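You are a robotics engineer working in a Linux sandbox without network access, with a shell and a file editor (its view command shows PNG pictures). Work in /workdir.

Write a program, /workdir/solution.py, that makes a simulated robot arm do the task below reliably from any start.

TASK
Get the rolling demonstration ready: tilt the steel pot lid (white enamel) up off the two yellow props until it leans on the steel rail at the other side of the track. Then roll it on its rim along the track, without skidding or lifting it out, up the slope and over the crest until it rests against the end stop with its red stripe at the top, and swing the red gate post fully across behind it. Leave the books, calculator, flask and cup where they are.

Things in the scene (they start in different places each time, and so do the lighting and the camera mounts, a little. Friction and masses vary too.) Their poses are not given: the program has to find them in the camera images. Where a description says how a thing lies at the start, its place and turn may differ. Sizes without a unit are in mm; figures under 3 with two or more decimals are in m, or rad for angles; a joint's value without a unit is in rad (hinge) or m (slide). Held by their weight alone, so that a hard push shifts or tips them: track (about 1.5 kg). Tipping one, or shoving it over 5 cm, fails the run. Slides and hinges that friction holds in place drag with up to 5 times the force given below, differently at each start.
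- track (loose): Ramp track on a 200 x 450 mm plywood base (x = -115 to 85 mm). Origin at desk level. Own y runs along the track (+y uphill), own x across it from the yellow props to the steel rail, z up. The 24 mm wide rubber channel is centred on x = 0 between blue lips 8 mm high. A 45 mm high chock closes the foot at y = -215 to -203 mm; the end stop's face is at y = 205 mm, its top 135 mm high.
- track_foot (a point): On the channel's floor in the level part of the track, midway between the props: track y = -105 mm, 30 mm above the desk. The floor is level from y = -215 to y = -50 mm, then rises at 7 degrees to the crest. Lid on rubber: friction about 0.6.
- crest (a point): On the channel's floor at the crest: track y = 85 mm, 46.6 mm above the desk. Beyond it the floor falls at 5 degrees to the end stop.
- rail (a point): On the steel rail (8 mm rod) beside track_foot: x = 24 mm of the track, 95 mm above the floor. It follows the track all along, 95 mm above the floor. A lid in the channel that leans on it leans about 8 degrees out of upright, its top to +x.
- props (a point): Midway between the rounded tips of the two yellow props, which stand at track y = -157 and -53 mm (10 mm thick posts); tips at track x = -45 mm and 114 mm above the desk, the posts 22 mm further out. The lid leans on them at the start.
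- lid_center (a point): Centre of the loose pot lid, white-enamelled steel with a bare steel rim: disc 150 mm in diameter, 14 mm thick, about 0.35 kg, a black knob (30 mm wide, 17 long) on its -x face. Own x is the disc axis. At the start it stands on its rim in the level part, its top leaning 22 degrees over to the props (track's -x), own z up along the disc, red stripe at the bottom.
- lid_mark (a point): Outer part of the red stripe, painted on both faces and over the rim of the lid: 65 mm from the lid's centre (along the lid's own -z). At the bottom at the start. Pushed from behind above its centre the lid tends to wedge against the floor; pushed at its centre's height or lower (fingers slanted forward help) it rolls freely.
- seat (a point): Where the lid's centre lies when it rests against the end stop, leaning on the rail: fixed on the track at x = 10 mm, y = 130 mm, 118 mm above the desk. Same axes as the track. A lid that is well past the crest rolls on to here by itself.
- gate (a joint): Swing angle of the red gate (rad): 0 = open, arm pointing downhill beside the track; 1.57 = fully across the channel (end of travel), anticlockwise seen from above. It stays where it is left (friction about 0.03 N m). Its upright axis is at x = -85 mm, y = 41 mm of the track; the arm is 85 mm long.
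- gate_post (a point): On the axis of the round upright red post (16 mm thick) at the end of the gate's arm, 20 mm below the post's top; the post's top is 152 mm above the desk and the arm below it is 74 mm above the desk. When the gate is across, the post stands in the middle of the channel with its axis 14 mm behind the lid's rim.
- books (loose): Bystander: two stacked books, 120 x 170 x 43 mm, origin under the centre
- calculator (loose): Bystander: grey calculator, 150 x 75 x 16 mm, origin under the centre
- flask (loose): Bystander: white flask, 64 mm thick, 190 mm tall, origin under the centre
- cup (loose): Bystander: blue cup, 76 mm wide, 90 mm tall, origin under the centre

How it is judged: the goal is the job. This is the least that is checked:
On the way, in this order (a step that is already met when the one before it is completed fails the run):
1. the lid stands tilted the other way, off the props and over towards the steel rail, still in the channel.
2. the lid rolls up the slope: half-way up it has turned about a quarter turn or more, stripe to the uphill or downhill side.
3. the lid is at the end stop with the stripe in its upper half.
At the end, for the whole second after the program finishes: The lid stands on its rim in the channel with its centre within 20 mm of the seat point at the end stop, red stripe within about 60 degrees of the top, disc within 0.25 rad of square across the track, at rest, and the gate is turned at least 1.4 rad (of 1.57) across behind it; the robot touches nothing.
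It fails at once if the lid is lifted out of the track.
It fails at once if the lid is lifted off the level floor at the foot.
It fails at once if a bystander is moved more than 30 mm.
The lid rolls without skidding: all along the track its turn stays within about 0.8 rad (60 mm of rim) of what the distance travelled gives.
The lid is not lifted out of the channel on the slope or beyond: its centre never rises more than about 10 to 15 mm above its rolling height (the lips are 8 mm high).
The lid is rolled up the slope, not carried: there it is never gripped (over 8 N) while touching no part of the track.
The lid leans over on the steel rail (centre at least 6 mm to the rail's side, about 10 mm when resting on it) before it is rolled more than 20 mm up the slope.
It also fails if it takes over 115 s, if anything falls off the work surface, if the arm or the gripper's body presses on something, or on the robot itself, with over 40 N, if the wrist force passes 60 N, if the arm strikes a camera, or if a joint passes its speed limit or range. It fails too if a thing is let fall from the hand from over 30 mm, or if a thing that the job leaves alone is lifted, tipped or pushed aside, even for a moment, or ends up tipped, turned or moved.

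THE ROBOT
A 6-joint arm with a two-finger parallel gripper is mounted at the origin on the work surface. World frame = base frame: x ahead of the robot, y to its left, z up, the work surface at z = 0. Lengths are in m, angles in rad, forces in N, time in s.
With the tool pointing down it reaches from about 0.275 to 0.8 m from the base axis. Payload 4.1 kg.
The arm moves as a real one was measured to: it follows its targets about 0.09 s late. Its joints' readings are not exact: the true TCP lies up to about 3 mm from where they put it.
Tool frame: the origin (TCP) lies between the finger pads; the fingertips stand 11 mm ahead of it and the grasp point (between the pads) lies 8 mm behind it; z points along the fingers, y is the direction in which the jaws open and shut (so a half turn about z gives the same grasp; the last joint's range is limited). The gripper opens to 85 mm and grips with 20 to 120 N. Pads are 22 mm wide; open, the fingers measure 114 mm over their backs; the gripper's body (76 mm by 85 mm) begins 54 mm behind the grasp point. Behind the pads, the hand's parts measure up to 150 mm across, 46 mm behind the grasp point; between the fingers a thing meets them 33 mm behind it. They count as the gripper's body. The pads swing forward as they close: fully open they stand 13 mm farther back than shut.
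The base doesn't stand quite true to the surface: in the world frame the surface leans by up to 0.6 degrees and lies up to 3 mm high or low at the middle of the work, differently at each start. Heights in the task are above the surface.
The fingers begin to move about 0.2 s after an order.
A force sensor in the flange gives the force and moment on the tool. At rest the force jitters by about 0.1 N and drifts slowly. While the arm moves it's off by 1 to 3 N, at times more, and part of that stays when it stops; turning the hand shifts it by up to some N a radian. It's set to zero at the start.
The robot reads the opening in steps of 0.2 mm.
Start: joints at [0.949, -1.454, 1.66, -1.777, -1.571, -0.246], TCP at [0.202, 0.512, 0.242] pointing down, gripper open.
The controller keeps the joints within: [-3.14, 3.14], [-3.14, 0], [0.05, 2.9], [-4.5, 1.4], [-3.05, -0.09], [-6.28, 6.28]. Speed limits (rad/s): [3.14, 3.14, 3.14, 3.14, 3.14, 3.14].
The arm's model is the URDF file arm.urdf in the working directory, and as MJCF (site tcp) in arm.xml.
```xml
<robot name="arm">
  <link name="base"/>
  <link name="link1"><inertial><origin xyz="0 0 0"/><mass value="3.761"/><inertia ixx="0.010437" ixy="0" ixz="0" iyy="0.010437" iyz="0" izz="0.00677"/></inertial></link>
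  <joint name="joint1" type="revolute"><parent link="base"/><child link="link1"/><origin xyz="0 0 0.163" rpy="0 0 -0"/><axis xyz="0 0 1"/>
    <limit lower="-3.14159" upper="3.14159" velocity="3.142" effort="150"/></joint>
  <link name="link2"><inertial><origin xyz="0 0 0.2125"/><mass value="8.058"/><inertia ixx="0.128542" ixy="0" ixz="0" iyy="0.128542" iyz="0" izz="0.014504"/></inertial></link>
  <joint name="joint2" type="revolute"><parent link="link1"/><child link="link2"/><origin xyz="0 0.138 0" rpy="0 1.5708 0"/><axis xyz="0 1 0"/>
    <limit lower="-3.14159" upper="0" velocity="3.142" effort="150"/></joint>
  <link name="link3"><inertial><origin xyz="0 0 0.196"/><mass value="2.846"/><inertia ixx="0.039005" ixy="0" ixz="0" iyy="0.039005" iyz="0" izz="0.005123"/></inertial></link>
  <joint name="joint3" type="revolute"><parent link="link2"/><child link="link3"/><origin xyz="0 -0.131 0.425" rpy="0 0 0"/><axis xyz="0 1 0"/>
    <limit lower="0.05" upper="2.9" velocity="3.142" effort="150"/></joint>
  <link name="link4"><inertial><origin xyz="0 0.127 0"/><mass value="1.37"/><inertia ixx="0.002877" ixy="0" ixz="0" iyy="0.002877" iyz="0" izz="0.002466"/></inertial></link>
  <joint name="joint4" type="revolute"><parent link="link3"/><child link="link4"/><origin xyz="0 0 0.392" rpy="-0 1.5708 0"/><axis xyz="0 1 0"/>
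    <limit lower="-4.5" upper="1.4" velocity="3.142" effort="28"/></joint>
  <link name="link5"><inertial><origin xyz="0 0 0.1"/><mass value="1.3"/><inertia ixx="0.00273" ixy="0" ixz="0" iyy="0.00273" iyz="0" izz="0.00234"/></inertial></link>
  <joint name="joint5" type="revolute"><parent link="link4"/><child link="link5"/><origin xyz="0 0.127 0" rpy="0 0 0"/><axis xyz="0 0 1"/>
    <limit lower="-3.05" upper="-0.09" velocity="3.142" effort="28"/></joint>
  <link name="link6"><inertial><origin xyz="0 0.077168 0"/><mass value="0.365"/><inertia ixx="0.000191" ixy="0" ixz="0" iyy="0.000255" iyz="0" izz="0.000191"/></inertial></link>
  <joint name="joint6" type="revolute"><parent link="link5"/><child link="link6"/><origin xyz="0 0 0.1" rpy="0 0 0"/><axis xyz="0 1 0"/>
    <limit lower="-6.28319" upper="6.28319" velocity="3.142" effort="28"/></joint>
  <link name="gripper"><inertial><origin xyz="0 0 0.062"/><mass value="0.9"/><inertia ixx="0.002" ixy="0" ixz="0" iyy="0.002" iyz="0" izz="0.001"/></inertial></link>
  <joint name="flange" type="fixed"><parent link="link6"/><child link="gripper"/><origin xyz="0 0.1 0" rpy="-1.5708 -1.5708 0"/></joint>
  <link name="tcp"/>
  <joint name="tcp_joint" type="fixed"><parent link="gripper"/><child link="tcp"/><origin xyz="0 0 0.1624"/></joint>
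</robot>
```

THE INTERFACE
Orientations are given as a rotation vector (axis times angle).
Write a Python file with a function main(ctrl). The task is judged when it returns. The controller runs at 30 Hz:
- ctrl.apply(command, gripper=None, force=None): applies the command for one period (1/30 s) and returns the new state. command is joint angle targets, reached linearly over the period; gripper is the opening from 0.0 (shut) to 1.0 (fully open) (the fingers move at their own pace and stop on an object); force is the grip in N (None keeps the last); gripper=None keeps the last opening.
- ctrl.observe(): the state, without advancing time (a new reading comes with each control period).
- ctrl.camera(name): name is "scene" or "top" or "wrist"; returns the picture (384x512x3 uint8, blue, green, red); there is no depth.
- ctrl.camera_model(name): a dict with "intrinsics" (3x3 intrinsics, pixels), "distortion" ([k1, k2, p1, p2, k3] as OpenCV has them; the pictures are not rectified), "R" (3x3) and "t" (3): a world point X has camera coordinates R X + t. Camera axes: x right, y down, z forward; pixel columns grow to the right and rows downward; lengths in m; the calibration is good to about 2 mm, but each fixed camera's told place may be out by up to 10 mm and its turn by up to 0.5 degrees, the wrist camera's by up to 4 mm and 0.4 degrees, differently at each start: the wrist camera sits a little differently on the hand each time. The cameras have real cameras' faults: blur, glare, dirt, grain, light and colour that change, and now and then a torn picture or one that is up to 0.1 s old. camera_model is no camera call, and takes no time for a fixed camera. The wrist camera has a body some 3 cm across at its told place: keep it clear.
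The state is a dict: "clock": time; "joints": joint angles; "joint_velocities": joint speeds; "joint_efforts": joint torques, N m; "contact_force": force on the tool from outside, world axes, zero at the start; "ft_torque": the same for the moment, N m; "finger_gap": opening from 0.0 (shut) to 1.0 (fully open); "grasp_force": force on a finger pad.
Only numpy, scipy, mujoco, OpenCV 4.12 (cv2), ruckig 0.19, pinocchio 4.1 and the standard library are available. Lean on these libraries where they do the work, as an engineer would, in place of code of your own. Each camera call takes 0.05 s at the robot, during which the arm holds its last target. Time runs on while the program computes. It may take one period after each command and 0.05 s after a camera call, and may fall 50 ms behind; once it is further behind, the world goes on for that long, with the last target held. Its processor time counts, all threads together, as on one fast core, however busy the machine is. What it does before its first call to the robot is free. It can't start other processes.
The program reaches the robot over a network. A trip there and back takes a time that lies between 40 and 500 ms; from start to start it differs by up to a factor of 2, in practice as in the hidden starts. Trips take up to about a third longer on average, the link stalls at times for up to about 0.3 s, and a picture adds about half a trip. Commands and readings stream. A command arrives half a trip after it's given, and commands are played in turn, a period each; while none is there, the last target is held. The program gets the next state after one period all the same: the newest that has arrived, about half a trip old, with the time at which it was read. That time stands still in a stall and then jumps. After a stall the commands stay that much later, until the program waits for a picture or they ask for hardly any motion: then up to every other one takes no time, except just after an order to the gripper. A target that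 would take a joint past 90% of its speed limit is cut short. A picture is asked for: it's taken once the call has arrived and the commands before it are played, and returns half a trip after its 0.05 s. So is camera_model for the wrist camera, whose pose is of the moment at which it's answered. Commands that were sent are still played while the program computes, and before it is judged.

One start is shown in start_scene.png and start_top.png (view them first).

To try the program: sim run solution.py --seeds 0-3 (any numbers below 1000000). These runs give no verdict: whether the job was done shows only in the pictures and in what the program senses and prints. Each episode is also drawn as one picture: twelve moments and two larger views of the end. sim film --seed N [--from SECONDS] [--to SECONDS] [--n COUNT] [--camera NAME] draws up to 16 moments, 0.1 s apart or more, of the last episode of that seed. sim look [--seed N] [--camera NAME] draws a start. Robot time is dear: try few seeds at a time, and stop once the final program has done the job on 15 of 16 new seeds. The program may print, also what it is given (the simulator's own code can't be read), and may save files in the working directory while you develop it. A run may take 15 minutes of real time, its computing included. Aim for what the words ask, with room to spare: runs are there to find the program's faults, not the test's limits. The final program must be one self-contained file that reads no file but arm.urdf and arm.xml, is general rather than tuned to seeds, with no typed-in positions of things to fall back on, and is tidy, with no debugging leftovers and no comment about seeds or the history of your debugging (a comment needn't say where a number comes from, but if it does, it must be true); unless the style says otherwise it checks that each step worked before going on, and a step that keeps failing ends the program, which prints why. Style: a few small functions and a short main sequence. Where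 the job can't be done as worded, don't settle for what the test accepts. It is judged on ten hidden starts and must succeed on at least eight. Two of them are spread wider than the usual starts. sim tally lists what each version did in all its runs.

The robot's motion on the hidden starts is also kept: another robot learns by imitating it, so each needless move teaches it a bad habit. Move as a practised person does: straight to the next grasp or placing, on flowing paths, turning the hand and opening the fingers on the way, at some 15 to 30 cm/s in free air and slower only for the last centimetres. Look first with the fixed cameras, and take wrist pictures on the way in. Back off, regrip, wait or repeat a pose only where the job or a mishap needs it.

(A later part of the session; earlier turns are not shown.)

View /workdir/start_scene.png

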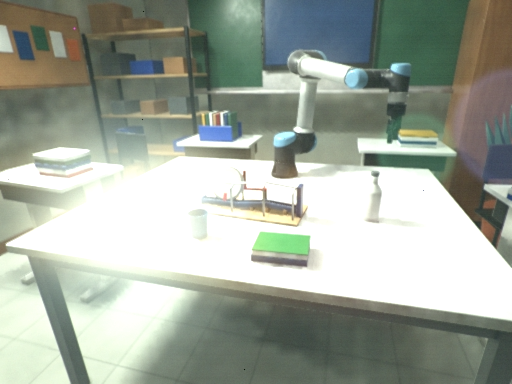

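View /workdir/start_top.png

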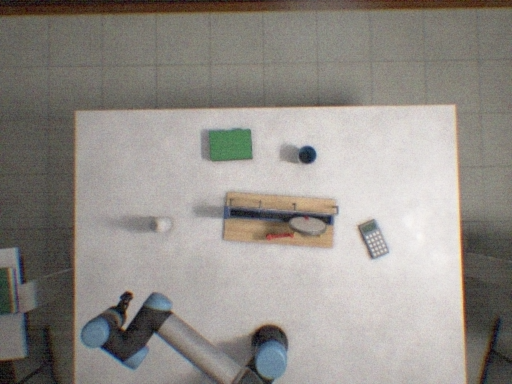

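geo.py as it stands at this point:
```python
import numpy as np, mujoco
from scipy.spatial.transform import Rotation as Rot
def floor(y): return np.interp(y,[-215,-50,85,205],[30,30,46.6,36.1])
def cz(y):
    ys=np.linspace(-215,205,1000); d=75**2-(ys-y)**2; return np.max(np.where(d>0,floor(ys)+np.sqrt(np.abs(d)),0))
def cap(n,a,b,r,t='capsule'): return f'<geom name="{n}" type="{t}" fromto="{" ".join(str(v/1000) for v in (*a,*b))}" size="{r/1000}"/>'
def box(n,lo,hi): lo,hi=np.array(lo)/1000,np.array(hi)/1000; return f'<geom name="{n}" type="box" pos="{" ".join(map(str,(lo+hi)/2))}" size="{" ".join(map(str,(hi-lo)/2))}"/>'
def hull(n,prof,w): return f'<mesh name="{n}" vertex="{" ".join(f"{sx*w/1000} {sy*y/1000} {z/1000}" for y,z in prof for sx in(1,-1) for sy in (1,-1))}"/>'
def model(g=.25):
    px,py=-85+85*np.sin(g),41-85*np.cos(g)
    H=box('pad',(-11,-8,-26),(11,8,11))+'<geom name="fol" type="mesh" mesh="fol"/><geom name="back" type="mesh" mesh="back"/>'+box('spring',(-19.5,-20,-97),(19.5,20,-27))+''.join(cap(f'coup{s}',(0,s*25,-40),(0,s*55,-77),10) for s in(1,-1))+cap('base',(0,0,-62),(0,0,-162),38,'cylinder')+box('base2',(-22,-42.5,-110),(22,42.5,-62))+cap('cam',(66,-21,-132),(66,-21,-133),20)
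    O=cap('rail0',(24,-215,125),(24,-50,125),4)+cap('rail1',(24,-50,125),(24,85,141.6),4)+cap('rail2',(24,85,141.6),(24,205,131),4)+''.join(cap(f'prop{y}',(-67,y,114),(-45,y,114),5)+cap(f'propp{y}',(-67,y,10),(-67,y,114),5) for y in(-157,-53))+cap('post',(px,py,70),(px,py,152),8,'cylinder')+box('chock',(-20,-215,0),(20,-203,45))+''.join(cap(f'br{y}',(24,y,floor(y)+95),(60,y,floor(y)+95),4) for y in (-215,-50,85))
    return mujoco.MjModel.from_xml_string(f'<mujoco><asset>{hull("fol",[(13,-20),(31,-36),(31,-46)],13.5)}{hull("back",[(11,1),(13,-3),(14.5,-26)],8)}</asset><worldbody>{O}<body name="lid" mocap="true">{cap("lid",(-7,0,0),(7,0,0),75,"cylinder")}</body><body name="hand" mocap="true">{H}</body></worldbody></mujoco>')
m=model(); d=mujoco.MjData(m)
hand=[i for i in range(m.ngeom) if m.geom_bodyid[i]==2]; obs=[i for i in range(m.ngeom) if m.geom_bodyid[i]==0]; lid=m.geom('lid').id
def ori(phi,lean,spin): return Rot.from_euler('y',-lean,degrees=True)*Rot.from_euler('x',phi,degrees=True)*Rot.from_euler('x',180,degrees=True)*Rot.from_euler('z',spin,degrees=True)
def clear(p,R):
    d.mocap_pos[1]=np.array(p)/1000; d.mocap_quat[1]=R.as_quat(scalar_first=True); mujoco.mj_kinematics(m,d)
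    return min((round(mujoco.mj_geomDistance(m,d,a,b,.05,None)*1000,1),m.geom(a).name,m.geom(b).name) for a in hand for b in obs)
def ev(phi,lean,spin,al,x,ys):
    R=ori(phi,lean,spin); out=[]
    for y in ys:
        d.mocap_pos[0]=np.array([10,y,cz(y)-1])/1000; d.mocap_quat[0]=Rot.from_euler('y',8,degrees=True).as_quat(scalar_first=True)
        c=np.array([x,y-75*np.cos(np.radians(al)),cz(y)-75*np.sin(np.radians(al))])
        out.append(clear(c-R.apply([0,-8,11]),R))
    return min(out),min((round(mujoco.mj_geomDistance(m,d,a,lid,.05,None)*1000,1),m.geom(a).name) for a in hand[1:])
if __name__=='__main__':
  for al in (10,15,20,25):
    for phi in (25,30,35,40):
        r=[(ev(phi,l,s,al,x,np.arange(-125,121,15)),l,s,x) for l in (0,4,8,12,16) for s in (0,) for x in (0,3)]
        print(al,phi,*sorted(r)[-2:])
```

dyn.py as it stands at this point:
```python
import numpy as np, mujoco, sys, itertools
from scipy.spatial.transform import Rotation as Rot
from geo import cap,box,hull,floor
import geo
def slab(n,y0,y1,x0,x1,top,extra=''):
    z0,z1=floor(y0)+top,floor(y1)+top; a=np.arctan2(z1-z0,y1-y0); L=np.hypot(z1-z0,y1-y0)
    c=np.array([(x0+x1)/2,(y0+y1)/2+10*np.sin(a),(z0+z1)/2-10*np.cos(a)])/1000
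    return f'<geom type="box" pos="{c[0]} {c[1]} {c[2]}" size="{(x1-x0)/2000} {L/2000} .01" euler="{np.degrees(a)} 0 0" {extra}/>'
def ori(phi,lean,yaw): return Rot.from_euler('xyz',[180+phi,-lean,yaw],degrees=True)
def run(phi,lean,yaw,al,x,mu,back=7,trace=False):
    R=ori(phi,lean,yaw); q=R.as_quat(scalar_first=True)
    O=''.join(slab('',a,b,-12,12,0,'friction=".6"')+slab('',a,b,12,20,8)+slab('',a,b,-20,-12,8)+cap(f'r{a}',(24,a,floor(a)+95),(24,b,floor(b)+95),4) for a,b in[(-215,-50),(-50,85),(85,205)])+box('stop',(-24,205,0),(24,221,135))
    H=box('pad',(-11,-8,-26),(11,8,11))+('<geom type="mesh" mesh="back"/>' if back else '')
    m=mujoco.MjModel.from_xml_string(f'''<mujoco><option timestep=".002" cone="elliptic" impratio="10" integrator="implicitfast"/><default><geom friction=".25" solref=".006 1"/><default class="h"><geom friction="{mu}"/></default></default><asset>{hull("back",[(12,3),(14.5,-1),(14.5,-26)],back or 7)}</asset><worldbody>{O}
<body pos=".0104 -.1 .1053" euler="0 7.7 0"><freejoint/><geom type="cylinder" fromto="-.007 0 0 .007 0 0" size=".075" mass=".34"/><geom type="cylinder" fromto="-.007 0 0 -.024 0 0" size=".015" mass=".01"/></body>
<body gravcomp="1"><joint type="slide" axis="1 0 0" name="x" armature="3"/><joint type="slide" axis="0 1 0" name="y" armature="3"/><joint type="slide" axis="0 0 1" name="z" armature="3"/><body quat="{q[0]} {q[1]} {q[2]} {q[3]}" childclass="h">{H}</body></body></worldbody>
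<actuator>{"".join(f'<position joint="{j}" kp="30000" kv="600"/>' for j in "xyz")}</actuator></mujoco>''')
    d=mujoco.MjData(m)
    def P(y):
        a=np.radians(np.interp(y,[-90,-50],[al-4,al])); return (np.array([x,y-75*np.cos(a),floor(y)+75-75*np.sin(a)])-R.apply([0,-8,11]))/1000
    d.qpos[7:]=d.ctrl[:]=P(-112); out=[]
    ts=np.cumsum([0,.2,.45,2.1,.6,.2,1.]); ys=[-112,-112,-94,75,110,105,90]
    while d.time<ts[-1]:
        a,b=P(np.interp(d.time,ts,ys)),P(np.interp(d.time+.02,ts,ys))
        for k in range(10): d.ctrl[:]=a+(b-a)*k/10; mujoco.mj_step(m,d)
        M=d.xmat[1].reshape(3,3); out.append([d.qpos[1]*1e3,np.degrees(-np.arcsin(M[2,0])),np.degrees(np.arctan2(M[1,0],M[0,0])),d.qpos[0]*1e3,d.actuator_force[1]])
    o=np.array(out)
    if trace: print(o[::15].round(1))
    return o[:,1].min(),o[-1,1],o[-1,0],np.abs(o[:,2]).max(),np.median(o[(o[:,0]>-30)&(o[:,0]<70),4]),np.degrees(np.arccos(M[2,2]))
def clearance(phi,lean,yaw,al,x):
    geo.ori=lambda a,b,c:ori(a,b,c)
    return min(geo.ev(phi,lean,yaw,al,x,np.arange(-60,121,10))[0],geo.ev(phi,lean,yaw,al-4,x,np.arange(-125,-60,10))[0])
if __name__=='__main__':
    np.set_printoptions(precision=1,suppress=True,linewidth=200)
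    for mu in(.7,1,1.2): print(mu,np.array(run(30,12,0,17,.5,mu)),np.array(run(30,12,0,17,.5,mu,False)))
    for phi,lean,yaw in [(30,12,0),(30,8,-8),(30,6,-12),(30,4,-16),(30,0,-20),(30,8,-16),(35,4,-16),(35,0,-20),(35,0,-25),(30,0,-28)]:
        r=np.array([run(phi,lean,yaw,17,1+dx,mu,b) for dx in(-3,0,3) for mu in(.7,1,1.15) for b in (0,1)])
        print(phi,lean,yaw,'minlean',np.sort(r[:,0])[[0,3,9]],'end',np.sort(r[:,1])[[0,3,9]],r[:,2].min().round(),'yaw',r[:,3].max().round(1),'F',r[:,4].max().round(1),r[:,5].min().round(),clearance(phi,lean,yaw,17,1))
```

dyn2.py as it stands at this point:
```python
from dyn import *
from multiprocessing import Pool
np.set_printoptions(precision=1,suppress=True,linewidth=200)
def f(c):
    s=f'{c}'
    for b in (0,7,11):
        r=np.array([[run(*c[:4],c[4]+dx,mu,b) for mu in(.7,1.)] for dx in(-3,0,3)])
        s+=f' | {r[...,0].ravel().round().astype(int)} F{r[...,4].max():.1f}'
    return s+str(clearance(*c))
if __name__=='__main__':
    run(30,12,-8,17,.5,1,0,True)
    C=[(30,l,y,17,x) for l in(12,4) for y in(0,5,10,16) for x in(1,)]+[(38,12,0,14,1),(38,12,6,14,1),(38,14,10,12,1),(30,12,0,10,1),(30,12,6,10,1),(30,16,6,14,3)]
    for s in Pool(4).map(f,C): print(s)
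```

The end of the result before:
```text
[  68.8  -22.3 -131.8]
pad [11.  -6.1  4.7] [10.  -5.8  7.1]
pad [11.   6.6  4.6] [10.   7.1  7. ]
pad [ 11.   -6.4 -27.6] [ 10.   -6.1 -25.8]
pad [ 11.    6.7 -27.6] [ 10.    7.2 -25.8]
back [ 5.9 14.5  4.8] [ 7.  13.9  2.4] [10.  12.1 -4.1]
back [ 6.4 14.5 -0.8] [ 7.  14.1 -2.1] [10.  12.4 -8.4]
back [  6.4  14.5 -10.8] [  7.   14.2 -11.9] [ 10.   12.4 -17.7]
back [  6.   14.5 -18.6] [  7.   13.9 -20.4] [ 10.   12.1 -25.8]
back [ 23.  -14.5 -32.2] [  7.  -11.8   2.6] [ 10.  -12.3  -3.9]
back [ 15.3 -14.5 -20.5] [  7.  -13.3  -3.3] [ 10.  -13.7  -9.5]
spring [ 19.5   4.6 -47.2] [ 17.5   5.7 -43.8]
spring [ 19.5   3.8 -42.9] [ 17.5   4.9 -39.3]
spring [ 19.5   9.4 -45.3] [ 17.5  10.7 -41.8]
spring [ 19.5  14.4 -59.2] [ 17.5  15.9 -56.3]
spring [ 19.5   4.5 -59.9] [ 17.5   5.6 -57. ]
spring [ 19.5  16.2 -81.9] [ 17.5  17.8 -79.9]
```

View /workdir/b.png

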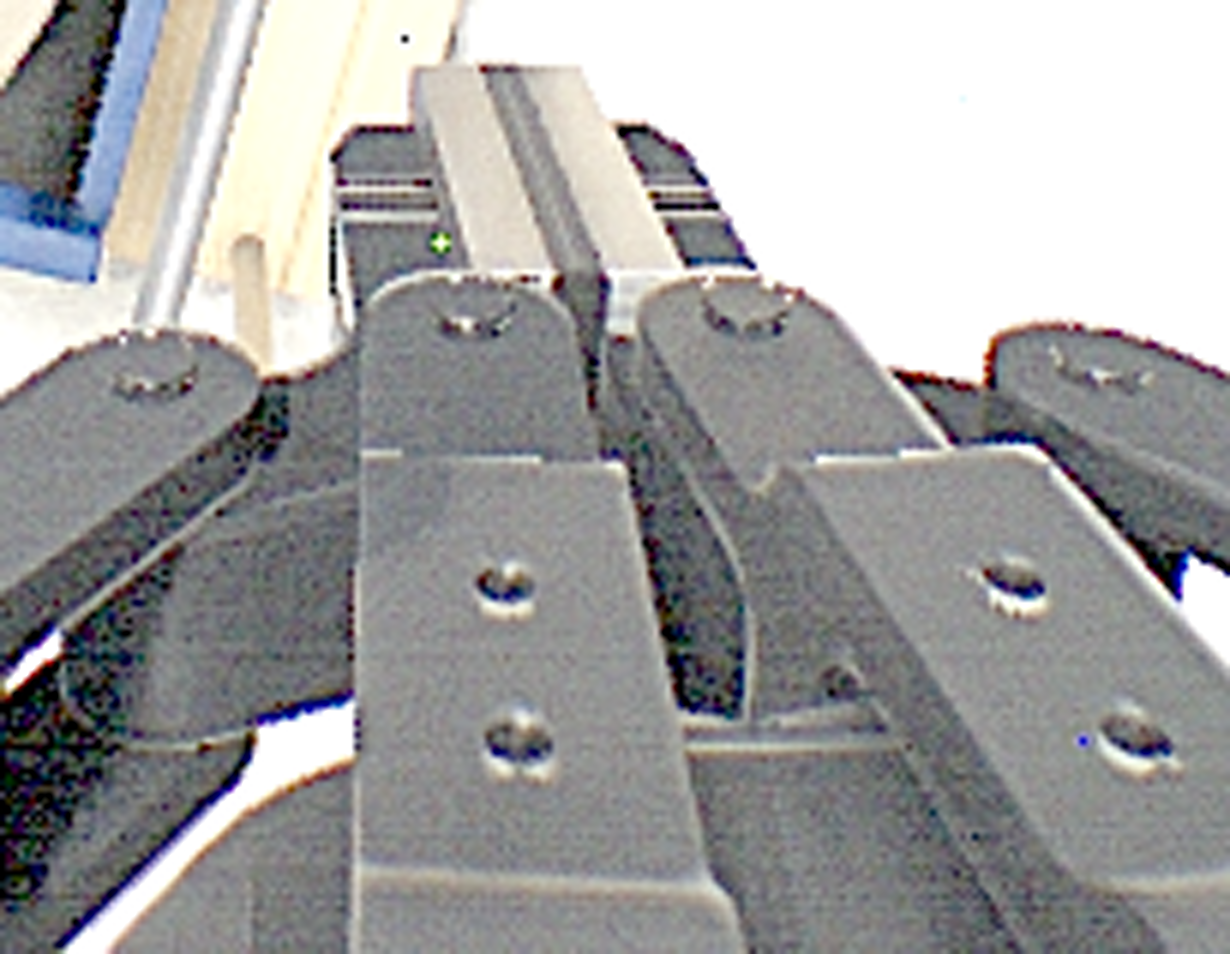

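```bash
cd /workdir; python - <<'E'
import re
s=open('geo.py').read()
a=s.index("    H=box('pad'"); b=s.index("\n",a)
s=s[:a]+"""    H=box('pad',(-11,-8,-26),(11,8,11))+'<geom name="fol" type="mesh" mesh="fol"/><geom name="back" type="mesh" mesh="back"/>'+'<geom name="spring" type="mesh" mesh="spr"/>'+box('spring2',(-19.5,-20,-97),(19.5,20,-56))+''.join(cap(f'coup{s}',(0,s*22,-42),(0,s*52,-76),12) for s in(1,-1))+cap('base',(0,0,-95),(0,0,-162),38,'cylinder')+'<geom name="base2" type="mesh" mesh="b2"/>'+cap('cam',(66,-21,-132),(66,-21,-133),20)"""+s[b:]
s=s.replace('{hull("fol",[(13,-20),(31,-36),(31,-46)],13.5)}{hull("back",[(11,1),(13,-3),(14.5,-26)],8)}','{hull("fol",[(14,0),(30,-36),(31,-46)],7)}{hull("back",[(12.5,6),(14.5,1),(14.5,-26)],7)}{hull("spr",[(10,-35),(14,-40),(16,-56)],18)}{hull("b2",[(18,-75),(42,-92),(42,-110)],22)}')
s=s.replace("R.apply([0,-8,11])","R.apply([0,-13,5])")
open('geo.py','w').write(s)
s=open('dyn.py').read()
s=s.replace("[(12,3),(14.5,-1),(14.5,-26)],back or 7)","[(12.5,6),(14.5,1),(30,-36) if back==1 else (14.5,-26)],7)").replace("R.apply([0,-8,11])","R.apply([0,-13,5])")
open('dyn.py','w').write(s)
E
cat > dyn2.py <<'E'
from dyn import *
from multiprocessing import Pool
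np.set_printoptions(precision=1,suppress=True,linewidth=200)
def f(c):
    cl=clearance(*c)
    if cl[0]<2: return None
    s=f'{c}'
    r=np.array([[[run(*c[:4],c[4]+dx,mu,b) for mu in(.7,1.)] for b in (1,2)] for dx in(-4,-2,0,2,4)])
    ch=np.where(r[...,0]>4,'.',np.where(r[...,0]>-10,'u','X')).reshape(5,4)
    return s+' '+' '.join(''.join(x) for x in ch)+f' F{r[...,4].max():.1f} '+str(cl)
if __name__=='__main__':
    print(np.array(run(30,12,0,10,-.7,1,1)),np.array(run(30,12,0,10,-.7,.8,1)))
    C=[(p,l,y,a,x) for p,a in((30,12),(35,18),(40,18),(40,24),(45,24)) for l in(10,14,18,22) for y in(-5,0,5) for x in(2,4,6)]
    for s in Pool(4).map(f,C,1):
        if s: print(s)
E
time python dyn2.py
```

```text
[ -1.2   0.1 129.9   3.3   4.7  84.1] [ -4.4   0.1 129.8   2.9   0.4 145.1]
(30, 10, -5, 12, 4) Xuuu uuuu Xuuu Xuuu Xuuu F6.9 (5.8, 'spring', 'rail0')
(30, 10, -5, 12, 6) uuuu Xuuu Xuuu Xuuu uuuu F6.9 (3.8, 'spring', 'rail0')
(30, 10, 0, 12, 2) uuuu .uu. .... .... .... F5.3 (4.3, 'spring', 'rail0')
(30, 10, 0, 12, 4) .uu. .... .... .... .... F5.2 (2.3, 'spring', 'rail0')
(30, 14, -5, 12, 2) Xuuu Xuuu Xuuu Xuuu uuuu F5.9 (9.7, 'spring', 'rail0')
(30, 14, -5, 12, 4) Xuuu Xuuu Xuuu uuuu uuuu F5.9 (7.7, 'spring', 'rail0')
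(30, 14, -5, 12, 6) Xuuu Xuuu uuuu uuuu Xuuu F6.5 (5.7, 'spring', 'rail0')
(30, 14, 0, 12, 4) .uu. .... .... .... .... F5.9 (4.1, 'spring', 'rail0')
(30, 14, 0, 12, 6) .... .... .... .... .... F6.0 (2.1, 'spring', 'rail0')
(30, 14, 5, 12, 2) Xuuu u... .... .... .... F6.0 (2.7, 'spring', 'rail0')
(30, 18, -5, 12, 4) uuuu uuuu uuuu Xuuu uuuu F6.7 (8.6, 'base', 'post')
(30, 18, -5, 12, 6) uuuu uuuu Xuuu uuuu Xuuu F6.8 (7.5, 'spring', 'rail0')
(30, 18, 0, 12, 2) XuXu uu.. .... .... .... F6.5 (8.0, 'spring', 'rail0')
(30, 18, 0, 12, 4) uu.. .... .... .... .... F6.5 (6.0, 'spring', 'rail0')
(30, 18, 0, 12, 6) .... .... .... .... .... F6.3 (4.0, 'spring', 'rail0')
(30, 18, 5, 12, 2) uuXu .... .... .... .... F5.8 (4.6, 'spring', 'rail0')
(30, 18, 5, 12, 4) .... .... .... .... .... F5.8 (2.6, 'spring', 'rail0')
(30, 22, -5, 12, 2) uuuu uuuu uuuu uuuu uuuu F6.3 (3.9, 'base', 'post')
(30, 22, -5, 12, 6) uuuu uuuu uuuu uu.u uu.. F6.3 (4.6, 'base', 'post')
(30, 22, 0, 12, 2) uuXu uu.u .... .... .... F6.1 (5.3, 'base', 'post')
(30, 22, 0, 12, 4) uu.u .... .... .... .... F6.1 (6.0, 'base', 'post')
(30, 22, 0, 12, 6) .... .... .... .... .... F5.5 (6.0, 'spring', 'rail0')
(30, 22, 5, 12, 4) .... .... .... .... .... F5.3 (4.5, 'spring', 'rail0')
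(30, 22, 5, 12, 6) .... .... .... .... .... F5.8 (2.6, 'spring', 'rail0')
(35, 10, -5, 18, 4) uuuu Xuuu uuuu uuuu uuuu F4.4 (5.7, 'spring', 'rail0')
(35, 14, -5, 18, 2) uuuu uuuu Xu.. uu.. uu.. F4.6 (2.0, 'base', 'post')
(35, 14, -5, 18, 4) uuuu Xu.. uu.. uu.. uu.. F4.6 (3.3, 'base', 'post')
(35, 14, -5, 18, 6) Xu.. uu.. uu.. uu.. uu.. F4.6 (4.7, 'base', 'post')
(35, 14, 0, 18, 4) .X.u .... .... .... .... F3.8 (4.1, 'spring', 'br-50')
(35, 14, 0, 18, 6) .... .... .... .... .... F4.5 (2.2, 'spring', 'br-50')
(35, 18, 0, 18, 4) .u.X .... .... .... .... F4.0 (2.9, 'base', 'post')
(35, 18, 0, 18, 6) .... .... .... .... .... F4.4 (3.8, 'spring', 'br-50')
(35, 18, 5, 18, 2) uuuX uu.. .... .... .... F3.4 (3.6, 'spring', 'rail1')
(35, 22, 5, 18, 4) .... .... .... .... .... F4.8 (2.9, 'base', 'post')
(40, 10, -5, 18, 2) uuuu uu.. u... u... u... F2.8 (3.8, 'base', 'post')
(40, 10, -5, 18, 4) uu.. u... u... u... .... F3.6 (5.6, 'spring', 'rail0')
(40, 10, -5, 18, 6) u... u... u... .... .... F3.6 (3.6, 'spring', 'rail1')
(40, 10, 0, 18, 2) uuuX .... .... .... .... F3.5 (3.2, 'base2', 'br-215')
(40, 14, 0, 18, 2) .uuX .... .... .... .... F3.7 (5.1, 'base', 'post')
(40, 14, 0, 18, 4) .... .... .... .... .... F3.7 (3.3, 'spring2', 'rail0')
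(40, 18, 0, 18, 6) .... .... .... .... .... F3.7 (3.3, 'spring2', 'rail0')
(40, 10, -5, 24, 4) Xu.. XX.. .... .... .... F3.1 (3.7, 'base', 'post')
(40, 14, 0, 24, 4) .u.. .... .... .... .... F3.4 (4.1, 'base2', 'rail0')
(40, 14, 0, 24, 6) .... .... .... .... .... F4.0 (2.1, 'base2', 'rail0')

real	0m16.485s
user	1m4.569s
sys	0m0.171s
```

```bash
cd /workdir; sed -i 's/def model(g=.25)/def model(g=.33)/' geo.py; cat > dyn2.py <<'E'
from dyn import *
from multiprocessing import Pool
np.set_printoptions(precision=1,suppress=True,linewidth=200)
def f(c):
    cl=clearance(*c)
    if cl[0]<2.8: return None
    s=f'{c}'
    r=np.array([[[run(*c[:4],c[4]+dx,mu,b) for mu in(.7,.95)] for b in (1,2)] for dx in(-6,-4,-2,0,2,4,6)])
    ch=np.where(r[...,0]>4,'.',np.where(r[...,0]>-10,'u','X')).reshape(-1,4)
    return s+' '+' '.join(''.join(x) for x in ch)+f' F{r[...,4].max():.1f} turn{r[2:5,...,5].min():.0f} '+str(cl)
if __name__=='__main__':
    C=[(p,l,y,a,x) for p in(20,25,30,35) for a in (12,16,20) for l in(14,17,20,23,26) for y in(0,3,6) for x in(3,5,7)]
    for s in Pool(4).map(f,C,1):
        if s: print(s)
E
time python dyn2.py
```

```text
(20, 14, 0, 12, 3) .uuu uuuu uu.. uu.. uu.. uu.. uu.. F8.6 turn64 (6.7, 'spring', 'rail0')
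(20, 14, 0, 12, 7) uu.. uu.. uu.. uu.. uu.. uu.. uu.. F8.6 turn63 (2.8, 'spring', 'rail0')
(20, 14, 3, 12, 3) Xuuu .uuu uu.. uu.. u... .... .... F8.3 turn65 (4.9, 'spring', 'rail0')
(20, 14, 3, 12, 5) .uuu uu.. uu.. u... .... .... .... F8.3 turn62 (2.9, 'spring', 'rail0')
(20, 14, 6, 12, 3) uXuu uuXu uuX. uu.. .... .... .... F8.1 turn67 (3.1, 'spring', 'rail0')
(20, 17, 0, 12, 3) Xuuu .uuu .u.u uu.. uu.. uu.. uu.. F9.1 turn65 (8.5, 'spring', 'rail0')
(20, 17, 0, 12, 5) .uuu .u.u uu.. uu.. uu.. uu.. uX.. F9.1 turn65 (6.5, 'spring', 'rail0')
(20, 17, 0, 12, 7) .u.u uu.. uu.. uu.. uu.. uX.. uu.. F9.1 turn65 (4.5, 'spring', 'rail0')
(20, 17, 3, 12, 3) uXuu .uXu .u.. uu.. u... .... .... F8.1 turn65 (6.6, 'spring', 'rail0')
(20, 17, 6, 12, 3) Xuuu .XXu .u.. uu.. u... .... .... F10.0 turn69 (4.8, 'spring', 'rail0')
(20, 17, 6, 12, 5) .XXu .u.. uu.. u... .... .... ..X. F10.0 turn67 (2.8, 'spring', 'rail0')
(20, 20, 0, 12, 3) XXuu .Xuu uuuu uu.. uu.. uu.. uu.. F8.2 turn62 (10.3, 'spring', 'rail0')
(20, 20, 0, 12, 5) .Xuu uuuu uu.. uu.. uu.. uu.. uu.. F8.2 turn62 (8.3, 'spring', 'rail0')
(20, 20, 0, 12, 7) uuuu uu.. uu.. uu.. uu.. uu.. uu.. F8.2 turn62 (6.3, 'spring', 'rail0')
(20, 20, 3, 12, 3) uuuX uXuu .uuu uu.. uu.. u... .... F8.5 turn66 (8.4, 'spring', 'rail0')
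(20, 20, 3, 12, 5) uXuu .uuu uu.. uu.. u... .... ..u. F8.5 turn61 (6.4, 'spring', 'rail0')
(20, 20, 3, 12, 7) .uuu uu.. uu.. u... .... ..u. ..X. F8.5 turn60 (4.4, 'spring', 'rail0')
(20, 20, 6, 12, 3) .uuu uuXu .u.u uu.. uu.. .... .... F9.1 turn68 (6.6, 'spring', 'rail0')
(20, 23, 0, 12, 3) uXuX uuuu .X.u .u.. uu.. uu.. uu.. F9.0 turn67 (8.4, 'base2', 'post')
(20, 23, 0, 12, 5) uuuu .X.u .u.. uu.. uu.. uu.. uu.. F9.0 turn67 (10.1, 'base2', 'post')
(20, 23, 0, 12, 7) .X.u .u.. uu.. uu.. uu.. uu.. uu.. F10.0 turn67 (8.1, 'spring', 'rail0')
(20, 23, 3, 12, 5) uXuu uXuu .u.. uu.. u... .... .... F8.5 turn59 (8.2, 'spring', 'rail0')
(20, 23, 3, 12, 7) uXuu .u.. uu.. u... .... .... ..X. F8.5 turn59 (6.2, 'spring', 'rail0')
(20, 23, 6, 12, 3) uXuu .Xuu uuuu uu.. uu.. u... .... F8.7 turn68 (8.4, 'spring', 'rail0')
(20, 23, 6, 12, 5) .Xuu uuuu uu.. uu.. u... .... .... F8.7 turn68 (6.4, 'spring', 'rail0')
(20, 23, 6, 12, 7) uuuu uu.. uu.. u... .... .... ..X. F8.7 turn68 (4.4, 'spring', 'rail0')
(20, 26, 0, 12, 5) uXuu .Xuu uu.. uu.. uu.. uu.. uu.. F9.2 turn62 (6.4, 'base2', 'post')
(20, 26, 0, 12, 7) .Xuu uu.. uu.. uu.. uu.. uu.. uu.. F9.2 turn62 (8.0, 'base2', 'post')
(20, 26, 3, 12, 3) uuXX uXuu uu.u .u.. uu.. uu.. u... F8.6 turn65 (7.1, 'spring2', 'post')
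(20, 26, 3, 12, 5) uXuu uu.u .u.. uu.. uu.. u... .... F10.1 turn64 (9.0, 'spring2', 'post')
(20, 26, 3, 12, 7) uu.u .u.. uu.. uu.. u... .... ..X. F10.1 turn64 (8.0, 'spring', 'rail0')
(20, 26, 6, 12, 5) uuuu .uuu .u.. uu.. u... .... .... F7.2 turn69 (8.2, 'spring', 'rail0')
(20, 26, 6, 12, 7) .uuu .u.. uu.. u... .... .... ..X. F7.2 turn68 (6.2, 'spring', 'rail0')
(20, 14, 0, 16, 3) uuuu uuuu uu.. uu.. uu.. uu.. uu.. F9.8 turn64 (6.7, 'spring', 'rail0')
(20, 14, 0, 16, 5) uuuu uu.. uu.. uu.. uu.. uu.. uu.. F9.8 turn64 (4.7, 'spring', 'rail0')
(20, 14, 3, 16, 3) uuuX uu.u uu.. uu.. uu.. u... .... F8.2 turn60 (4.9, 'spring', 'rail0')
(20, 14, 3, 16, 5) uu.u uu.. uu.. uu.. u... .... .... F8.5 turn58 (2.9, 'spring', 'rail0')
(20, 17, 0, 16, 3) uuuu Xuuu .u.. .u.. uu.. uu.. uu.. F8.4 turn63 (8.5, 'spring', 'rail0')
(20, 17, 0, 16, 5) Xuuu .u.. .u.. uu.. uu.. uu.. uu.. F8.4 turn63 (6.5, 'spring', 'rail0')
(20, 17, 0, 16, 7) .u.. .u.. uu.. uu.. uu.. uu.. uu.. F8.4 turn65 (4.5, 'spring', 'rail0')
(20, 17, 3, 16, 5) uuuu .u.. uu.. uu.. u... .... ..X. F8.6 turn61 (4.6, 'spring', 'rail0')
(20, 17, 6, 16, 3) uuuu .uuu uu.u uu.. uu.. X... .... F8.2 turn69 (4.8, 'spring', 'rail0')
(20, 17, 6, 16, 5) .uuu uu.u uu.. uu.. X... .... ..XX F8.2 turn68 (2.8, 'spring', 'rail0')
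(20, 20, 0, 16, 3) uuuu uuuu uu.X uu.. uu.. uu.. uu.. F8.9 turn66 (9.5, 'base2', 'post')
(20, 20, 0, 16, 5) uuuu uu.X uu.. uu.. uu.. uu.. uu.. F8.9 turn65 (8.3, 'spring', 'rail0')
(20, 20, 3, 16, 5) .u.u uu.u .u.. uu.. uu.. u... ..X. F9.0 turn65 (6.4, 'spring', 'rail0')
(20, 20, 3, 16, 7) uu.u .u.. uu.. uu.. u... ..X. ..X. F9.0 turn64 (4.4, 'spring', 'rail0')
(20, 20, 6, 16, 3) uuuu uuXu uu.u .u.. uu.. u... .... F8.7 turn69 (6.6, 'spring', 'rail0')
(20, 20, 6, 16, 5) uuXu uu.u .u.. uu.. u... .... ..XX F8.7 turn69 (4.6, 'spring', 'rail0')
(20, 23, 0, 16, 3) Xuuu .uuu uXuX .X.. uu.. uu.. uu.. F7.1 turn53 (5.7, 'base2', 'post')
(20, 23, 0, 16, 5) .uuu uXuX .X.. uu.. uu.. uu.. uu.. F7.1 turn65 (7.4, 'base2', 'post')
(20, 23, 0, 16, 7) uXuX .X.. uu.. uu.. uu.. uu.. uuX. F7.1 turn65 (8.0, 'spring', 'rail1')
(20, 23, 3, 16, 3) uuuu uuuu .X.u uX.. .u.. uu.. u... F8.9 turn70 (8.1, 'base2', 'post')
(20, 23, 3, 16, 5) uuuu .X.u uX.. .u.. uu.. u... ..X. F8.9 turn67 (8.2, 'spring', 'rail0')
(20, 23, 3, 16, 7) .X.u uX.. .u.. uu.. u... ..X. ..X. F8.9 turn65 (6.2, 'spring', 'rail0')
(20, 23, 6, 16, 3) uuuu uuuu uX.X uu.. uu.. uu.. u... F8.1 turn69 (8.4, 'spring', 'rail0')
(20, 23, 6, 16, 5) uuuu uX.X uu.. uu.. uu.. u... ..XX F8.1 turn69 (6.4, 'spring', 'rail0')
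(20, 23, 6, 16, 7) uX.X uu.. uu.. uu.. u... ..XX ..XX F8.1 turn69 (4.4, 'spring', 'rail0')
(20, 26, 0, 16, 5) uuuu uuXu uu.. .u.. .u.. uu.. uu.. F7.8 turn64 (3.6, 'base2', 'post')
(20, 26, 0, 16, 7) uuXu uu.. .u.. .u.. uu.. uu.. uu.. F8.9 turn64 (5.3, 'base2', 'post')
(20, 26, 3, 16, 3) Xuuu uuuX uuuu uX.. .u.. uu.. uu.. F7.7 turn70 (4.2, 'base2', 'post')
(20, 26, 3, 16, 5) uuuX uuuu uX.. .u.. uu.. uu.. u.XX F7.7 turn67 (5.6, 'base2', 'post')
(20, 26, 3, 16, 7) uuuu uX.. .u.. uu.. uu.. u.XX ..X. F8.7 turn67 (6.9, 'base2', 'post')
(20, 26, 6, 16, 3) uuuu uuuu uX.X uu.. uu.. uu.. u... F7.4 turn53 (5.8, 'base2', 'post')
(20, 26, 6, 16, 5) uuuu uX.X uu.. uu.. uu.. u... ..XX F7.4 turn70 (6.9, 'base2', 'post')
(20, 26, 6, 16, 7) uX.X uu.. uu.. uu.. u... ..XX ..XX F7.4 turn70 (6.2, 'spring', 'rail0')
(20, 14, 0, 20, 3) uuuu uuuu uu.. uu.. uu.. uu.. uu.. F8.7 turn62 (6.7, 'spring', 'rail0')
(20, 14, 0, 20, 5) uuuu uu.. uu.. uu.. uu.. uu.. uu.. F9.6 turn62 (4.7, 'spring', 'rail0')
(20, 14, 3, 20, 3) uuuu uu.u .u.. .u.. uu.. u... ..X. F8.7 turn63 (4.9, 'spring', 'rail0')
(20, 14, 3, 20, 5) uu.u .u.. .u.. uu.. u... ..X. ..X. F8.7 turn62 (2.9, 'spring', 'rail0')
(20, 14, 6, 20, 3) uuuu uu.X .u.. uu.. uu.. X... ..XX F10.8 turn69 (3.1, 'spring', 'rail0')
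(20, 17, 0, 20, 3) uuuu Xuuu .u.. .X.. .u.. uu.. uu.. F8.9 turn67 (8.5, 'spring', 'rail0')
(20, 17, 0, 20, 5) Xuuu .u.. .X.. .u.. uu.. uu.. uu.. F8.9 turn64 (6.5, 'spring', 'rail0')
(20, 17, 0, 20, 7) .u.. .X.. .u.. uu.. uu.. uu.. uu.. F8.9 turn64 (4.5, 'spring', 'rail0')
(20, 17, 3, 20, 5) uuuX uu.. uX.. .u.. uu.. u... ..XX F8.7 turn67 (4.6, 'spring', 'rail0')
(20, 17, 6, 20, 3) uuuu uuuu uu.. uu.. uu.. uu.. ..XX F7.5 turn72 (4.8, 'spring', 'rail0')
(20, 17, 6, 20, 5) uuuu uu.. uu.. uu.. uu.. ..XX ..XX F7.5 turn68 (2.8, 'spring', 'rail0')
(20, 20, 0, 20, 3) uuuu uuuu uu.. uu.. .X.. uu.. uu.. F8.2 turn111 (7.4, 'base2', 'post')
(20, 20, 0, 20, 5) uuuu uu.. uu.. .X.. uu.. uu.. uuX. F8.2 turn66 (8.3, 'spring', 'rail0')
(20, 20, 3, 20, 3) uuuu uuuu uu.. .u.. uu.. uu.. uu.. F11.1 turn73 (8.4, 'spring', 'rail0')
(20, 20, 3, 20, 7) uu.. .u.. uu.. uu.. uu.. u.XX ..XX F11.1 turn65 (4.4, 'spring', 'rail0')
(20, 20, 6, 20, 3) uuXu uuuu .u.. uu.. uu.. uu.. X... F8.3 turn72 (6.6, 'spring', 'rail0')
(20, 20, 6, 20, 5) uuuu .u.. uu.. uu.. uu.. X... ..XX F8.9 turn68 (4.6, 'spring', 'rail0')
(20, 23, 0, 20, 3) uuuu uuuu uu.X .u.. .X.. .u.. uu.. F6.4 turn110 (3.4, 'base2', 'post')
(20, 23, 0, 20, 5) uuuu uu.X .u.. .X.. .u.. uu.. uuX. F7.8 turn63 (5.2, 'base2', 'post')
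(20, 23, 3, 20, 3) uuuu uuuu uu.u uu.. uX.. .u.. uu.. F7.0 turn111 (4.8, 'base2', 'post')
(20, 23, 3, 20, 5) uuuu uu.u uu.. uX.. .u.. uu.. u.XX F7.0 turn66 (5.8, 'base', 'post')
(20, 23, 3, 20, 7) uu.u uu.. uX.. .u.. uu.. u.XX ..XX F7.0 turn66 (6.2, 'spring', 'rail0')
(20, 23, 6, 20, 3) uuuu uuXu .u.u .X.. .u.. uu.. uu.. F6.9 turn86 (5.6, 'base', 'post')
(20, 23, 6, 20, 5) uuXu .u.u .X.. .u.. uu.. uu.. ..XX F8.3 turn72 (6.1, 'base', 'post')
(20, 23, 6, 20, 7) .u.u .X.. .u.. uu.. uu.. ..XX ..XX F8.3 turn67 (4.4, 'spring', 'rail0')
(25, 14, 0, 12, 3) .uuu uuuu Xu.. .... .... .... .... F6.6 turn72 (6.0, 'spring', 'rail0')
(25, 14, 0, 12, 5) uuuu Xu.. .... .... .... .... .... F7.9 turn72 (4.0, 'spring', 'rail0')
(25, 14, 3, 12, 3) Xuuu uuuu uu.. .... .... .... .... F7.3 turn76 (4.0, 'spring', 'rail0')
(25, 17, 0, 12, 3) uuuu uuuu uu.. u... .... .... .... F7.2 turn72 (7.5, 'spring', 'rail0')
(25, 17, 0, 12, 5) uuuu uu.. u... .... .... .... .... F7.2 turn72 (5.5, 'spring', 'rail0')
(25, 17, 0, 12, 7) uu.. u... .... .... .... .... .... F7.2 turn72 (3.5, 'spring', 'rail0')
(25, 17, 3, 12, 3) uuuu uuuu uu.. .... .... .... .... F7.1 turn74 (5.6, 'spring', 'rail0')
(25, 17, 3, 12, 5) uuuu uu.. .... .... .... .... ..X. F7.1 turn74 (3.6, 'spring', 'rail0')
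(25, 17, 6, 12, 3) uXuu uuuu uu.. .... .... .... .... F8.0 turn79 (3.7, 'spring', 'br-215')
(25, 20, 0, 12, 3) uuuu uuuu uu.u Xu.. .... .... .... F8.0 turn75 (9.2, 'spring', 'rail0')
(25, 20, 0, 12, 5) uuuu uu.u Xu.. .... .... .... .... F8.0 turn72 (7.2, 'spring', 'rail0')
(25, 20, 0, 12, 7) uu.u Xu.. .... .... .... .... .... F8.0 turn72 (5.2, 'spring', 'rail0')
(25, 20, 3, 12, 3) uXuX .uuu uu.u u... .... .... .... F6.8 turn75 (7.2, 'spring', 'rail0')
(25, 20, 3, 12, 5) .uuu uu.u u... .... .... .... ..X. F6.8 turn73 (5.2, 'spring', 'rail0')
(25, 20, 3, 12, 7) uu.u u... .... .... .... ..X. ..X. F6.8 turn73 (3.2, 'spring', 'rail0')
(25, 20, 6, 12, 3) uuuu uuuu uu.u .... .... .... .... F7.2 turn76 (5.3, 'spring', 'br-215')
(25, 20, 6, 12, 5) uuuu uu.u .... .... .... .... ..X. F7.2 turn76 (3.3, 'spring', 'rail0')
(25, 23, 0, 12, 3) uX.u uuuu uu.u uu.. .... .... .... F7.4 turn70 (7.2, 'base2', 'post')
(25, 23, 0, 12, 5) uuuu uu.u uu.. .... .... .... .... F7.4 turn70 (8.8, 'spring', 'rail0')
(25, 23, 0, 12, 7) uu.u uu.. .... .... .... .... .... F7.4 turn70 (6.8, 'spring', 'rail0')
(25, 23, 3, 12, 3) uXuu uuuu uuXu Xu.. .... .... .... F7.2 turn70 (8.8, 'spring', 'rail0')
(25, 23, 3, 12, 5) uuuu uuXu Xu.. .... .... .... .... F7.2 turn70 (6.8, 'spring', 'rail0')
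(25, 23, 3, 12, 7) uuXu Xu.. .... .... .... .... ..X. F7.2 turn77 (4.8, 'spring', 'rail0')
(25, 23, 6, 12, 3) uuuu uuuu uu.X .... .... .... .... F6.2 turn80 (6.9, 'spring', 'rail0')
(25, 23, 6, 12, 5) uuuu uu.X .... .... .... .... .... F6.2 turn84 (4.9, 'spring', 'rail0')
(25, 23, 6, 12, 7) uu.X .... .... .... .... .... ..X. F6.2 turn82 (2.9, 'spring', 'rail0')
(25, 26, 0, 12, 3) uuuu uuuu uuuu uu.. u... .... .... F6.8 turn73 (3.8, 'base2', 'post')
(25, 26, 0, 12, 5) uuuu uuuu uu.. u... .... .... .... F7.2 turn73 (5.6, 'base2', 'post')
(25, 26, 0, 12, 7) uuuu uu.. u... .... .... .... .... F7.2 turn73 (6.5, 'base', 'post')
(25, 26, 3, 12, 3) .X.u uuuu uuuu uu.. .... .... .... F5.5 turn74 (5.8, 'base', 'post')
(25, 26, 3, 12, 5) uuuu uuuu uu.. .... .... .... .... F5.7 turn74 (6.1, 'base', 'post')
(25, 26, 6, 12, 3) uu.u uuXu uuuu .... .... .... .... F5.5 turn79 (6.0, 'base', 'post')
(25, 26, 6, 12, 5) uuXu uuuu .... .... .... .... .... F5.5 turn79 (6.5, 'spring', 'rail0')
(25, 26, 6, 12, 7) uuuu .... .... .... .... .... ..X. F6.2 turn79 (4.5, 'spring', 'rail0')
(25, 14, 0, 16, 3) uuuu uuuu uu.. Xu.. .... .... .... F6.7 turn72 (6.0, 'spring', 'rail0')
(25, 14, 0, 16, 5) uuuu uu.. Xu.. .... .... .... .... F6.7 turn72 (4.0, 'spring', 'rail0')
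(25, 14, 3, 16, 3) uuuu uuuu uu.. uX.. .... .... .... F5.7 turn76 (4.0, 'spring', 'rail0')
(25, 17, 0, 16, 3) Xuuu uuuu uu.X uu.. .... .... .... F6.7 turn75 (7.5, 'spring', 'rail0')
(25, 17, 0, 16, 5) uuuu uu.X uu.. .... .... .... .... F6.7 turn75 (5.6, 'spring', 'rail0')
(25, 17, 0, 16, 7) uu.X uu.. .... .... .... .... .... F6.7 turn72 (3.6, 'spring', 'rail0')
(25, 17, 3, 16, 3) uuuu uX.u uu.. uu.. .... .... .... F7.0 turn74 (5.6, 'spring', 'rail0')
(25, 17, 3, 16, 5) uX.u uu.. uu.. .... .... .... ..X. F7.0 turn74 (3.6, 'spring', 'rail0')
(25, 17, 6, 16, 3) uuuu uX.u uu.. Xu.. .... .... .... F5.6 turn76 (3.7, 'spring', 'rail0')
(25, 20, 0, 16, 3) uuuu uuXu uu.. uu.. u... .... .... F7.7 turn69 (7.3, 'base', 'post')
(25, 20, 0, 16, 5) uuXu uu.. uu.. u... .... .... .... F7.7 turn69 (7.2, 'spring', 'rail0')
(25, 20, 0, 16, 7) uu.. uu.. u... .... .... .... .... F7.7 turn69 (5.2, 'spring', 'rail0')
(25, 20, 3, 16, 3) Xuuu uXXu uuuX uu.. .... .... .... F7.0 turn75 (7.2, 'spring', 'rail0')
(25, 20, 3, 16, 5) uXXu uuuX uu.. .... .... .... ..X. F7.0 turn75 (5.2, 'spring', 'rail0')
(25, 20, 3, 16, 7) uuuX uu.. .... .... .... ..X. ..X. F7.0 turn76 (3.2, 'spring', 'rail0')
(25, 20, 6, 16, 3) uuuu uXuu uu.X Xu.. .... .... .... F6.5 turn14 (5.3, 'spring', 'rail0')
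(25, 23, 0, 16, 3) uuuu .uuu uu.u uu.. uu.. u... .... F6.8 turn75 (4.4, 'base', 'post')
(25, 23, 0, 16, 5) .uuu uu.u uu.. uu.. u... .... .... F6.8 turn72 (4.5, 'base', 'post')
(25, 23, 0, 16, 7) uu.u uu.. uu.. u... .... .... .... F6.8 turn71 (4.5, 'base', 'post')
(25, 23, 3, 16, 3) uuuu uXuu .u.X uu.. .u.. .... .... F10.4 turn77 (4.5, 'base', 'post')
(25, 23, 3, 16, 7) .u.X uu.. .u.. .... .... ..X. ..XX F10.4 turn76 (4.8, 'spring', 'rail0')
(25, 23, 6, 16, 7) uu.u uu.. u... .... .... ..XX ..XX F6.5 turn79 (2.9, 'spring', 'rail0')
(25, 14, 3, 20, 3) uuXu uuuu uu.. uu.. .... .... ..XX F5.8 turn73 (4.1, 'spring', 'rail1')
(25, 17, 0, 20, 3) uuuu uu.X .u.. uu.. uu.. .... .... F6.9 turn73 (5.8, 'base', 'post')
(25, 17, 0, 20, 5) uu.X .u.. uu.. uu.. .... .... .... F6.9 turn72 (5.6, 'spring', 'rail1')
(25, 17, 3, 20, 3) uuuu uuuu uu.. uu.. uu.. .... .... F7.4 turn74 (5.7, 'spring', 'rail1')
(25, 17, 3, 20, 5) uuuu uu.. uu.. uu.. .... .... ..XX F7.4 turn74 (3.7, 'spring', 'rail1')
(25, 17, 6, 20, 3) uuuu uuuX .u.. uu.. uu.. .... .... F6.9 turn79 (3.7, 'spring', 'rail1')
(25, 20, 0, 20, 5) XuXu uX.. uu.. uu.. uu.. .... ..X. F7.5 turn74 (2.8, 'base', 'post')
(25, 20, 0, 20, 7) uX.. uu.. uu.. uu.. .... ..X. ..X. F7.7 turn70 (3.7, 'base', 'post')
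(25, 20, 3, 20, 5) uuXu .u.u uu.. uu.. .... .... ..XX F7.4 turn75 (3.9, 'base', 'post')
(25, 20, 3, 20, 7) .u.u uu.. uu.. .... .... ..XX ..XX F7.4 turn75 (3.2, 'spring', 'rail1')
(25, 20, 6, 20, 3) uuuu uuuu uu.X uu.. uu.. .... .... F6.7 turn79 (4.3, 'base', 'post')
(25, 20, 6, 20, 5) uuuu uu.X uu.. uu.. .... .... ..XX F6.7 turn79 (3.3, 'spring', 'rail1')
(30, 14, 0, 12, 3) uuuu uuuu .... .... .... .... .... F6.2 turn88 (5.1, 'spring', 'rail0')
(30, 14, 0, 12, 5) uuuu .... .... .... .... .... .... F6.2 turn86 (3.1, 'spring', 'rail0')
(30, 14, 3, 12, 3) uuuu uuuu .... .... .... .... .... F5.2 turn90 (3.1, 'spring', 'rail0')
(30, 17, 0, 12, 3) uuuu Xuuu .... .... .... .... .... F5.2 turn88 (6.6, 'spring', 'rail0')
(30, 17, 0, 12, 5) Xuuu .... .... .... .... .... .... F5.2 turn89 (4.6, 'spring', 'rail0')
(30, 17, 3, 12, 3) uuuu uuuu .... .... .... .... .... F4.1 turn91 (4.5, 'spring', 'rail0')
(30, 20, 0, 12, 5) XuXu .... .... .... .... .... .... F5.2 turn89 (6.0, 'spring', 'rail0')
(30, 20, 0, 12, 7) .... .... .... .... .... .... .... F5.2 turn89 (4.0, 'spring', 'rail0')
(30, 20, 3, 12, 5) uu.u .... .... .... .... .... .... F6.1 turn90 (3.9, 'spring', 'rail0')
(30, 20, 6, 12, 3) uuXu uu.u .... .... .... .... .... F5.9 turn95 (3.9, 'spring', 'rail0')
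(30, 23, 0, 12, 5) uuuu u... .... .... .... .... .... F6.2 turn91 (2.8, 'base', 'post')
(30, 23, 0, 12, 7) u... .... .... .... .... .... .... F6.2 turn90 (3.8, 'base', 'post')
(30, 23, 3, 12, 5) uuuu .... .... .... .... .... X... F5.6 turn94 (4.0, 'base', 'post')
(30, 23, 3, 12, 7) .... .... .... .... .... X... ..X. F5.6 turn95 (3.4, 'spring', 'rail0')
(30, 23, 6, 12, 3) uuuu .u.u .... .... .... .... .... F5.1 turn100 (4.5, 'base', 'post')
(30, 23, 6, 12, 5) .u.u .... .... .... .... .... X.X. F5.5 turn100 (3.4, 'spring', 'rail0')
(30, 14, 0, 16, 3) uuuu uuuu uu.. .... .... .... .... F5.5 turn91 (5.1, 'spring', 'rail0')
(30, 14, 0, 16, 5) uuuu uu.. .... .... .... .... .... F5.5 turn91 (3.1, 'spring', 'rail0')
(30, 14, 3, 16, 3) uuuu uu.u uu.. .... .... .... .... F5.1 turn92 (3.1, 'spring', 'rail0')
(30, 17, 0, 16, 3) uuuu uu.u uu.. .... .... .... .... F5.9 turn88 (4.7, 'base', 'post')
(30, 17, 0, 16, 5) uu.u uu.. .... .... .... .... .... F6.0 turn88 (4.6, 'spring', 'rail0')
(30, 17, 3, 16, 3) uuuu uu.u uu.. .... .... .... .... F5.2 turn91 (4.5, 'spring', 'rail0')
(30, 20, 3, 16, 5) uuuu Xu.u .... .... .... .... ..XX F5.0 turn93 (3.3, 'base', 'post')
(30, 14, 0, 20, 3) uuuu uuuu uu.. u... .... .... .... F4.7 turn88 (4.2, 'base', 'post')
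(30, 14, 3, 20, 3) uuXu uu.u uu.. .... .... .... ..X. F5.8 turn94 (3.5, 'spring', 'rail1')
(30, 17, 0, 20, 7) uu.. uu.. .... .... .... .... .... F4.6 turn89 (3.1, 'base', 'post')
(35, 14, 0, 12, 3) Xuuu .u.. .... .... .... .... .... F4.6 turn97 (4.3, 'spring', 'rail0')
(35, 17, 3, 12, 3) uuuu .X.u .... .... .... .... ..X. F5.1 turn103 (3.3, 'spring', 'rail0')
(35, 14, 0, 16, 3) uuuu .X.u .... .... .... .... .... F4.0 turn106 (3.7, 'base', 'post')

real	1m35.007s
user	6m16.210s
sys	0m0.447s
```

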